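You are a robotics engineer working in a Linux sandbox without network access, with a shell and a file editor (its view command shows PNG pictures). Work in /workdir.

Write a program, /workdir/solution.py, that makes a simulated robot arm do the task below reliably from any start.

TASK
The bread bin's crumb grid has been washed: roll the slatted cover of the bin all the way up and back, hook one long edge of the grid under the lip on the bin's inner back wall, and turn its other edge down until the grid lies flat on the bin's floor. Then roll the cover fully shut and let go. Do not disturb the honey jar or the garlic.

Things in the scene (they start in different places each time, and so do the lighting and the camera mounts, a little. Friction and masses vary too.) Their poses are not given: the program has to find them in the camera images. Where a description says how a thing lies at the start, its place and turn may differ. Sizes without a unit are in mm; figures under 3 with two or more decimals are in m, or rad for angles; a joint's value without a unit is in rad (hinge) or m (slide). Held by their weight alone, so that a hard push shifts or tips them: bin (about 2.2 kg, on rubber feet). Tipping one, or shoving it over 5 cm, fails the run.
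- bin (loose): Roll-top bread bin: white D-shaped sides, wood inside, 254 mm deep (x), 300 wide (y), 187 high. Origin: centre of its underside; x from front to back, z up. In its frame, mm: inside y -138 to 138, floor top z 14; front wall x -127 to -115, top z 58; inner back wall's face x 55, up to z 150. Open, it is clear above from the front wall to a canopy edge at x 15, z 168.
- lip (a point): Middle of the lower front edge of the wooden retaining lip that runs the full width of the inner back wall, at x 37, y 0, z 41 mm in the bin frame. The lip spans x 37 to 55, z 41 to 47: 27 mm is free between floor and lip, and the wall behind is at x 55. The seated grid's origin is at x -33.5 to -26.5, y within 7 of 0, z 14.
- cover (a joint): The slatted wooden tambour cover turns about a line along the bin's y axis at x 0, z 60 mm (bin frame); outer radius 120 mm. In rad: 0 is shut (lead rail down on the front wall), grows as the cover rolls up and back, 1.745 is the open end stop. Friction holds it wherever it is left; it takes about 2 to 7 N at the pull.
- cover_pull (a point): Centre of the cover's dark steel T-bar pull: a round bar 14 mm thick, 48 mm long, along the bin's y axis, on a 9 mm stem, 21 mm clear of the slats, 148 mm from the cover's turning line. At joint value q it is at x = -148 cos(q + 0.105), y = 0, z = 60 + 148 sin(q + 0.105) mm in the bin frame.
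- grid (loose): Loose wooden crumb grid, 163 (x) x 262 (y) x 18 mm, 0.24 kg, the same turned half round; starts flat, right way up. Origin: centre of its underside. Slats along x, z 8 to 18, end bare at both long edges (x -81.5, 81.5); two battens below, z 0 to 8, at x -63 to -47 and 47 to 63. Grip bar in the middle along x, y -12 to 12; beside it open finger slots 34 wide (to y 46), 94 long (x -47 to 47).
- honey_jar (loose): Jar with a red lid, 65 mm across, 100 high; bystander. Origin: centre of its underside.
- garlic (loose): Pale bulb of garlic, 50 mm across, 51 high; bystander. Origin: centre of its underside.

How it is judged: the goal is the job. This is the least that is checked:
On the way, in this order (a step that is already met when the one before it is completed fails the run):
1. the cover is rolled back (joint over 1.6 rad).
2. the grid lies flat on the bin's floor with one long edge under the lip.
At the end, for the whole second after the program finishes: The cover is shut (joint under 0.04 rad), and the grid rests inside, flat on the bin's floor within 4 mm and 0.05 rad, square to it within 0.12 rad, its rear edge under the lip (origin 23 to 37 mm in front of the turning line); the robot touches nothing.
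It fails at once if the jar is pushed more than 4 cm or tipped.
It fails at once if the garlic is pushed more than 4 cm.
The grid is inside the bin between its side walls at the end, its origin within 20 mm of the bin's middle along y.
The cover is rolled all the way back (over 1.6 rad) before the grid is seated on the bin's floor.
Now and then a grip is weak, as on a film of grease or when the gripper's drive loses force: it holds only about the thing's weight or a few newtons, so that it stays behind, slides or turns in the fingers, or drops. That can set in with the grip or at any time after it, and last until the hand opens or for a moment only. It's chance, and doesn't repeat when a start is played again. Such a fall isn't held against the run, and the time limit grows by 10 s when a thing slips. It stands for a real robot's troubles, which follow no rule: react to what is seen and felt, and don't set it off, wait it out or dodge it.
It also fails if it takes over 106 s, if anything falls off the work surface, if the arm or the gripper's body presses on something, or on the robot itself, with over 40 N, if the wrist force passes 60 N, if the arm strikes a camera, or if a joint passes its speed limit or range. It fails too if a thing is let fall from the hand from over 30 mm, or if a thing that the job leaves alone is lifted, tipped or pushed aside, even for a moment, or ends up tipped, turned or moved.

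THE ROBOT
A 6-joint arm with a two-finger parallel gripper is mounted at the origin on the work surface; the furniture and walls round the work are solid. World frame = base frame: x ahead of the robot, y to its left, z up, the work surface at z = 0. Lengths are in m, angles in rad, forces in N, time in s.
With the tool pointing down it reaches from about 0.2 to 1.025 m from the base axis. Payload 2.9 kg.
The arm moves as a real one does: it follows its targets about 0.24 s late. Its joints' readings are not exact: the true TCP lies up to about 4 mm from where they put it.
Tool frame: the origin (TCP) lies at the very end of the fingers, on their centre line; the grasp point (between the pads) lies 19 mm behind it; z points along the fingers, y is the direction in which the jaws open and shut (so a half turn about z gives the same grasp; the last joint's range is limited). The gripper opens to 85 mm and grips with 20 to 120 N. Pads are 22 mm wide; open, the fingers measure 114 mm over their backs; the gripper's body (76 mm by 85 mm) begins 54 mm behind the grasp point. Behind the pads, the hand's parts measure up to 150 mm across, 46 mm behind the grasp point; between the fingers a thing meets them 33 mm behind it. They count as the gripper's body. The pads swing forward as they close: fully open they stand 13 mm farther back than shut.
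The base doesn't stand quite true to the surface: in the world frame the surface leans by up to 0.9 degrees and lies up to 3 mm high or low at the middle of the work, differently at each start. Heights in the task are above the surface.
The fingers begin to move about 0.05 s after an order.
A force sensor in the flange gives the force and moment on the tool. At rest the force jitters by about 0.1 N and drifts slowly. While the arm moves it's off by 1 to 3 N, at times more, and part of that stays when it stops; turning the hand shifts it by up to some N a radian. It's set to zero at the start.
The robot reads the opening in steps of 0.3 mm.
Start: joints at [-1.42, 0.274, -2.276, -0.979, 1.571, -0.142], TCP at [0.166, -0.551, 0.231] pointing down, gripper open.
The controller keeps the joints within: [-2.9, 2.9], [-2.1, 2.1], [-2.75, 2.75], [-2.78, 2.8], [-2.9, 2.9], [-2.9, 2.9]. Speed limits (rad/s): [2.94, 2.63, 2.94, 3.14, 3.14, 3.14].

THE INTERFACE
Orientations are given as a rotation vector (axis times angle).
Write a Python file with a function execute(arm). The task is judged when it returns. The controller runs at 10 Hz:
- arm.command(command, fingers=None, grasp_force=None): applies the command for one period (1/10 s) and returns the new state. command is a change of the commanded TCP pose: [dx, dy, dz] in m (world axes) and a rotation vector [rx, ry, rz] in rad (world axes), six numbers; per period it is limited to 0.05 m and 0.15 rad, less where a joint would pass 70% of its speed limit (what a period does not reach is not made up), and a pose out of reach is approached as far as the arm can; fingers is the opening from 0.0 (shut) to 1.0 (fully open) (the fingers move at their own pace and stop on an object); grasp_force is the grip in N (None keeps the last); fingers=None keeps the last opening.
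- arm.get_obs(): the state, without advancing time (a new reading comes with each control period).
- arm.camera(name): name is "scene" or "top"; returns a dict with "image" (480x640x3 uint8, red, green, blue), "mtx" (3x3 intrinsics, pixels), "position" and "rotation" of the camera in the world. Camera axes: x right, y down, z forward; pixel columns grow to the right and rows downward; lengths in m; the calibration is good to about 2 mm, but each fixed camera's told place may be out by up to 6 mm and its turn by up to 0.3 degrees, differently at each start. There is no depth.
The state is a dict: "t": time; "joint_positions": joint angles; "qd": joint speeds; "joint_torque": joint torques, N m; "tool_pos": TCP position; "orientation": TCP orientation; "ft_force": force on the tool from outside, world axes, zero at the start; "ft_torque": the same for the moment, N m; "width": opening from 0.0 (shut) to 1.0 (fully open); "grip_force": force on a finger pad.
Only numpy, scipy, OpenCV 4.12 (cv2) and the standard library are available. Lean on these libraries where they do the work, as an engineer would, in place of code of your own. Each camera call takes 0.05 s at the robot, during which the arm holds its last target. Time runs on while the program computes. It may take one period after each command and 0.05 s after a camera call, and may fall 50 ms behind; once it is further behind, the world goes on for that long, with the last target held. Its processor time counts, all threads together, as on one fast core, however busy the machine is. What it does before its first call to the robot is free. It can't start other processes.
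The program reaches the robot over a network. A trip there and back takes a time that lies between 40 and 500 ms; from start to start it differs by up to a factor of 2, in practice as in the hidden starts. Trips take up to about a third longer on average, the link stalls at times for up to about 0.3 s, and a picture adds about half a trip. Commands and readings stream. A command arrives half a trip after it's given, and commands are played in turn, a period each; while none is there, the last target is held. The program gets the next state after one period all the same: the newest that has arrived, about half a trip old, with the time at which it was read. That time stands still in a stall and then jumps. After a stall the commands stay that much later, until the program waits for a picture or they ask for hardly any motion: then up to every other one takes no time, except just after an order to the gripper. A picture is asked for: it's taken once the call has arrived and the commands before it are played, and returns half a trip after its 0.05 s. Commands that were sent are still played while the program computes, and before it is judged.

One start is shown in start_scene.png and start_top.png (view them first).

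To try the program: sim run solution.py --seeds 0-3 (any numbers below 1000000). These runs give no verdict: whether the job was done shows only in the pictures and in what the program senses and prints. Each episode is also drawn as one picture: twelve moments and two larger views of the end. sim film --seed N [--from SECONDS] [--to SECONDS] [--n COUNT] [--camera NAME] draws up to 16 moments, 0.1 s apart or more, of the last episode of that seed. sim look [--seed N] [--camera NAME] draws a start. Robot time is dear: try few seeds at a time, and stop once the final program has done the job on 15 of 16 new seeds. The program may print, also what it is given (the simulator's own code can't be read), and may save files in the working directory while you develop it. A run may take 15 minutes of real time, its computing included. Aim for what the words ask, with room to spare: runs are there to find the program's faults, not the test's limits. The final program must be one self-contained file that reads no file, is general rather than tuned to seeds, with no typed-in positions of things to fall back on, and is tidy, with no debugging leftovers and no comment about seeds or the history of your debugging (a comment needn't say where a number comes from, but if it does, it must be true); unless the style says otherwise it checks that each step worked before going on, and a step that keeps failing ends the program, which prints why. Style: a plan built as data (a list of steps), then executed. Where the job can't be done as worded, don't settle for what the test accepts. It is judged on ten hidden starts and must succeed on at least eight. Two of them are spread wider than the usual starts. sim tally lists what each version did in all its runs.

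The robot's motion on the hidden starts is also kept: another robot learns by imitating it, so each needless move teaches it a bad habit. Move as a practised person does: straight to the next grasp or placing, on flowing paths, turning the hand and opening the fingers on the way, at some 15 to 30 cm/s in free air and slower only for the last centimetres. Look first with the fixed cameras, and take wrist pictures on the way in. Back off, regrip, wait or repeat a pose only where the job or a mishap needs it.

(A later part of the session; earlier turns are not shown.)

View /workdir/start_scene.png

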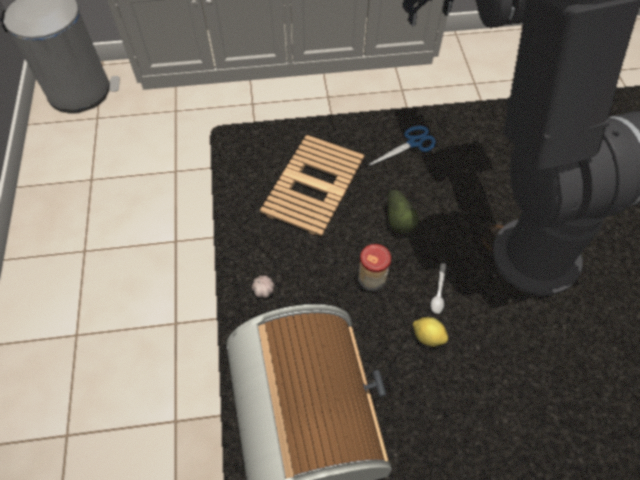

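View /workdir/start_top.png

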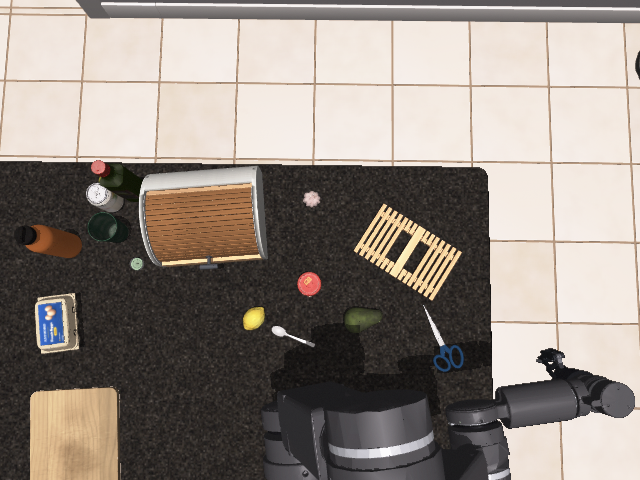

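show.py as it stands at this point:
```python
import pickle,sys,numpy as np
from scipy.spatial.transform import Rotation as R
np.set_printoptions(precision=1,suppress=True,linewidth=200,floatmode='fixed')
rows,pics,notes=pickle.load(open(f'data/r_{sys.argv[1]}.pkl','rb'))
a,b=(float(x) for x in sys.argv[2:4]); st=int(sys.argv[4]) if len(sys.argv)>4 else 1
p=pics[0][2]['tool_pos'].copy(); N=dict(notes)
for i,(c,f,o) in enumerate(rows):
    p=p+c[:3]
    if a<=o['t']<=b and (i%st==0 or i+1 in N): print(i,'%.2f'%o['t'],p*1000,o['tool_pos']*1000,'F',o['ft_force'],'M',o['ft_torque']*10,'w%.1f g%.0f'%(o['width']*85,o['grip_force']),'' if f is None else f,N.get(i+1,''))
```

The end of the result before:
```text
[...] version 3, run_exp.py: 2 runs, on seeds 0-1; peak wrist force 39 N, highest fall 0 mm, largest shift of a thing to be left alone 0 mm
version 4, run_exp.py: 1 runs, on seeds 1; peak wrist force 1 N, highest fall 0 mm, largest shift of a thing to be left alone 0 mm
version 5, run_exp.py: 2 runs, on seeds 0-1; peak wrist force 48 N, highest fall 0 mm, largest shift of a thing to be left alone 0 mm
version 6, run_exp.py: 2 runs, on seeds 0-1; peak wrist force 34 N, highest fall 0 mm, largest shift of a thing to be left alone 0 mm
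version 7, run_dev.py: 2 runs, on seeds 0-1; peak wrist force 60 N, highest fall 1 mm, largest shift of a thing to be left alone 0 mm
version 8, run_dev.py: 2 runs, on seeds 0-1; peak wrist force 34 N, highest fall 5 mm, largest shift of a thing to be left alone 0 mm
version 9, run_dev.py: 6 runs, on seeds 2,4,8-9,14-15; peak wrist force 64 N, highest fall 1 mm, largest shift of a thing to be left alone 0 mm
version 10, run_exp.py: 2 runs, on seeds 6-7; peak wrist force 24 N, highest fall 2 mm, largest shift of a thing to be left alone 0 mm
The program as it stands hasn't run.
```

```bash
cd /workdir; for t in 3214757 3042865 3363095 3103745 2884540; do echo $t; python3 show.py $t 3 9 | awk '/g[1-9]/' | head -12 | sed 's/.*F/F/'; done
```

```text
3214757
F [-8.4 -4.0  2.8] M [-6.3  4.4 -1.5] w47.0 g26  
F [-7.1 -3.3  2.5] M [-4.8  2.3 -1.5] w47.0 g26 0.5558198049130559 
F [-6.4 -3.0  2.2] M [-3.9  0.8 -1.6] w47.0 g26 0.5570175398201501 
F [ 0.5 -0.6 -0.0] M [  0.7 -11.8  -1.7] w47.0 g26 0.5582143093213313 
F [-1.3  2.8 -6.9] M [ 9.4 -8.8 -0.5] w47.2 g15 0.5593957292029836 
F [-9.3  2.1 -5.2] M [ 6.0  5.3 -1.6] w47.5 g7 0.5598288337853776 
F [-11.4   0.7  -3.5] M [ 2.9  9.9 -1.6] w47.5 g6 0.5596982524684998 
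F [-12.0  -1.5  -3.8] M [-0.3 11.4 -1.6] w47.5 g6 0.5594828352155805 
F [-12.1  -1.9  -3.6] M [-2.2 11.4 -1.6] w47.5 g6 0.5592674476247375 
F [-11.7  -2.6  -3.7] M [-3.6 10.7 -1.7] w47.5 g6 0.5590523999328874 
F [-11.1  -4.5  -3.5] M [-5.0 10.2 -1.6] w47.5 g6 0.5588370950014151 
F [-10.9  -4.3  -3.0] M [-5.9  9.5 -1.5] w47.5 g6 0.5586208289713419 
3042865
F [-5.5  7.3  4.3] M [10.2  8.2 -2.7] w47.2 g25  
F [-5.1  7.9  5.3] M [ 9.9  8.3 -2.7] w47.2 g25 0.5577336958018492 
F [-5.1  8.0  5.1] M [ 9.8  8.2 -2.6] w47.2 g25 0.5584133065282617 
F [-5.0  8.0  5.1] M [10.0  8.2 -2.7] w47.2 g25 0.5590929305920901 
F [ 2.0  6.5 -5.2] M [ 8.9 -4.7 -2.0] w47.2 g25 0.5597725532254071 
F [-10.1   1.6  -2.9] M [ 2.0 18.0 -0.2] w47.5 g10 0.5604099475807323 
F [-7.3 -1.6 -3.6] M [-5.9 12.8 -0.3] w47.5 g8 0.5603767471456548 
F [-4.8 -1.8 -3.8] M [-7.3  9.4 -0.2] w47.8 g7 0.5602496478321993 
F [-3.4 -2.6 -3.1] M [-7.7  6.6  0.0] w47.8 g7 0.5600518372215963 
F [-2.9 -2.9 -5.1] M [-7.6  4.5  0.1] w47.8 g7 0.5598477569526804 
F [-1.7 -2.5 -5.9] M [-7.4  3.2  0.1] w47.8 g6 0.5596381402993221 
F [-1.2 -2.2 -5.9] M [-7.3  2.4  0.2] w47.8 g6 0.5594245650210119 
3363095
F [ 6.1 -0.2  2.2] M [ 2.3 -3.6 -1.8] w47.0 g26  
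F [ 4.8 -0.6  1.6] M [ 1.3 -1.3 -1.8] w47.0 g26 0.5547328020676845 
F [ 4.4 -0.5  2.7] M [ 2.0 -0.9 -1.8] w47.0 g26 0.5554267648632786 
F [ 4.5 -0.2  2.6] M [ 2.6 -1.3 -1.9] w47.0 g26 0.5561265703726215 
F [ 4.6 -0.4  2.6] M [ 2.6 -1.3 -1.8] w47.0 g26 0.5568271430568534 
F [12.7 -1.0 -7.4] M [  4.1 -16.5  -0.1] w47.0 g25 0.5575274834091923 
F [-3.3 -2.5 -3.2] M [ 2.0 13.0 -0.3] w47.0 g25 0.5581869004465952 
F [-2.5 -5.4 -3.2] M [-7.0 13.0 -0.1] w47.5 g13 0.5588659891204674 
F [-2.4 -5.6 -2.0] M [-8.0 13.4 -0.0] w47.5 g12 0.5589793410938327 
F [-2.7 -6.4 -1.8] M [-9.0 12.7 -0.3] w47.5 g10 0.5590123693009384 
F [-1.8 -7.8 -2.4] M [-10.3  11.8  -0.3] w47.5 g9 0.5589634069960658 
F [-2.1 -8.2 -1.6] M [-11.2  11.2  -0.1] w47.5 g9 0.5588584061712778 
3103745
F [-4.8  8.0  1.8] M [ 6.0  4.7 -3.1] w47.0 g25  
F [-5.2  6.5  3.3] M [ 1.7  4.7 -3.2] w47.0 g25 0.554692739668213 
F [-5.0  4.6  3.3] M [-1.4  4.5 -3.2] w47.0 g25 0.5553608914086798 
F [-5.2  4.2  3.4] M [-2.2  4.3 -3.1] w47.0 g25 0.5560292530135948 
F [ 3.4 -2.3 -2.1] M [-17.6 -11.9  -4.0] w47.0 g25 0.5566971347239839 
F [-1.2  8.1 -6.0] M [-1.3 -2.8 -2.4] w47.2 g17 0.5573426114691405 
F [-4.2  8.3 -6.0] M [ 7.9  4.6 -0.7] w47.2 g14 0.5576076789034514 
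F [-3.6  9.4 -5.9] M [ 8.0  3.4 -0.9] w47.5 g13 0.5577721742916507 
F [-4.3  9.2 -5.8] M [ 8.0  3.9 -1.0] w47.5 g12 0.5578504597796111 
F [-4.3  8.6 -5.6] M [ 7.5  4.1 -1.0] w47.5 g11 0.5578938892356488 
F [-3.8  8.6 -5.8] M [ 7.5  3.9 -1.1] w47.5 g11 0.5579154034873017 
F [-5.0  7.8 -5.1] M [ 6.1  4.8 -0.9] w47.5 g11 0.5579248474617966 
2884540
F [ 1.2 -5.0  2.0] M [-13.6  -1.3  -0.3] w58.3 g3  
F [-1.1 -1.4  2.1] M [-4.7  4.1 -0.9] w47.5 g21  
F [-0.9 -1.3  2.3] M [-5.8  3.7 -1.0] w47.5 g21 0.5605386401358412 
F [-1.1 -1.3  2.2] M [-5.9  3.8 -0.9] w47.5 g21 0.561002691505901 
F [-1.2 -1.4  2.0] M [-5.9  3.7 -1.0] w47.5 g21 0.561466751921842 
F [ 7.1 -7.7 -0.2] M [-20.1 -11.3  -4.3] w47.5 g21 0.5619308139786641 
F [ 0.8 -2.7 -5.9] M [-13.4  -0.1  -3.5] w47.8 g15 0.5624006270702787 
F [-3.7  3.7 -5.5] M [-1.0  7.7 -3.0] w47.8 g14 0.5625682860977149 
F [-3.9  3.4 -4.7] M [ 1.1  8.7 -2.8] w47.8 g13 0.5626991086763133 
F [-5.2  4.1 -3.2] M [ 4.2 12.3 -0.7] w47.8 g13 0.5628057127377205 
F [-5.8  4.2 -3.1] M [ 4.9 13.4 -0.0] w47.8 g13 0.5629066450946111 
F [-6.1  4.2 -2.0] M [ 5.0 13.8  0.1] w47.8 g13 0.563001475499622
```

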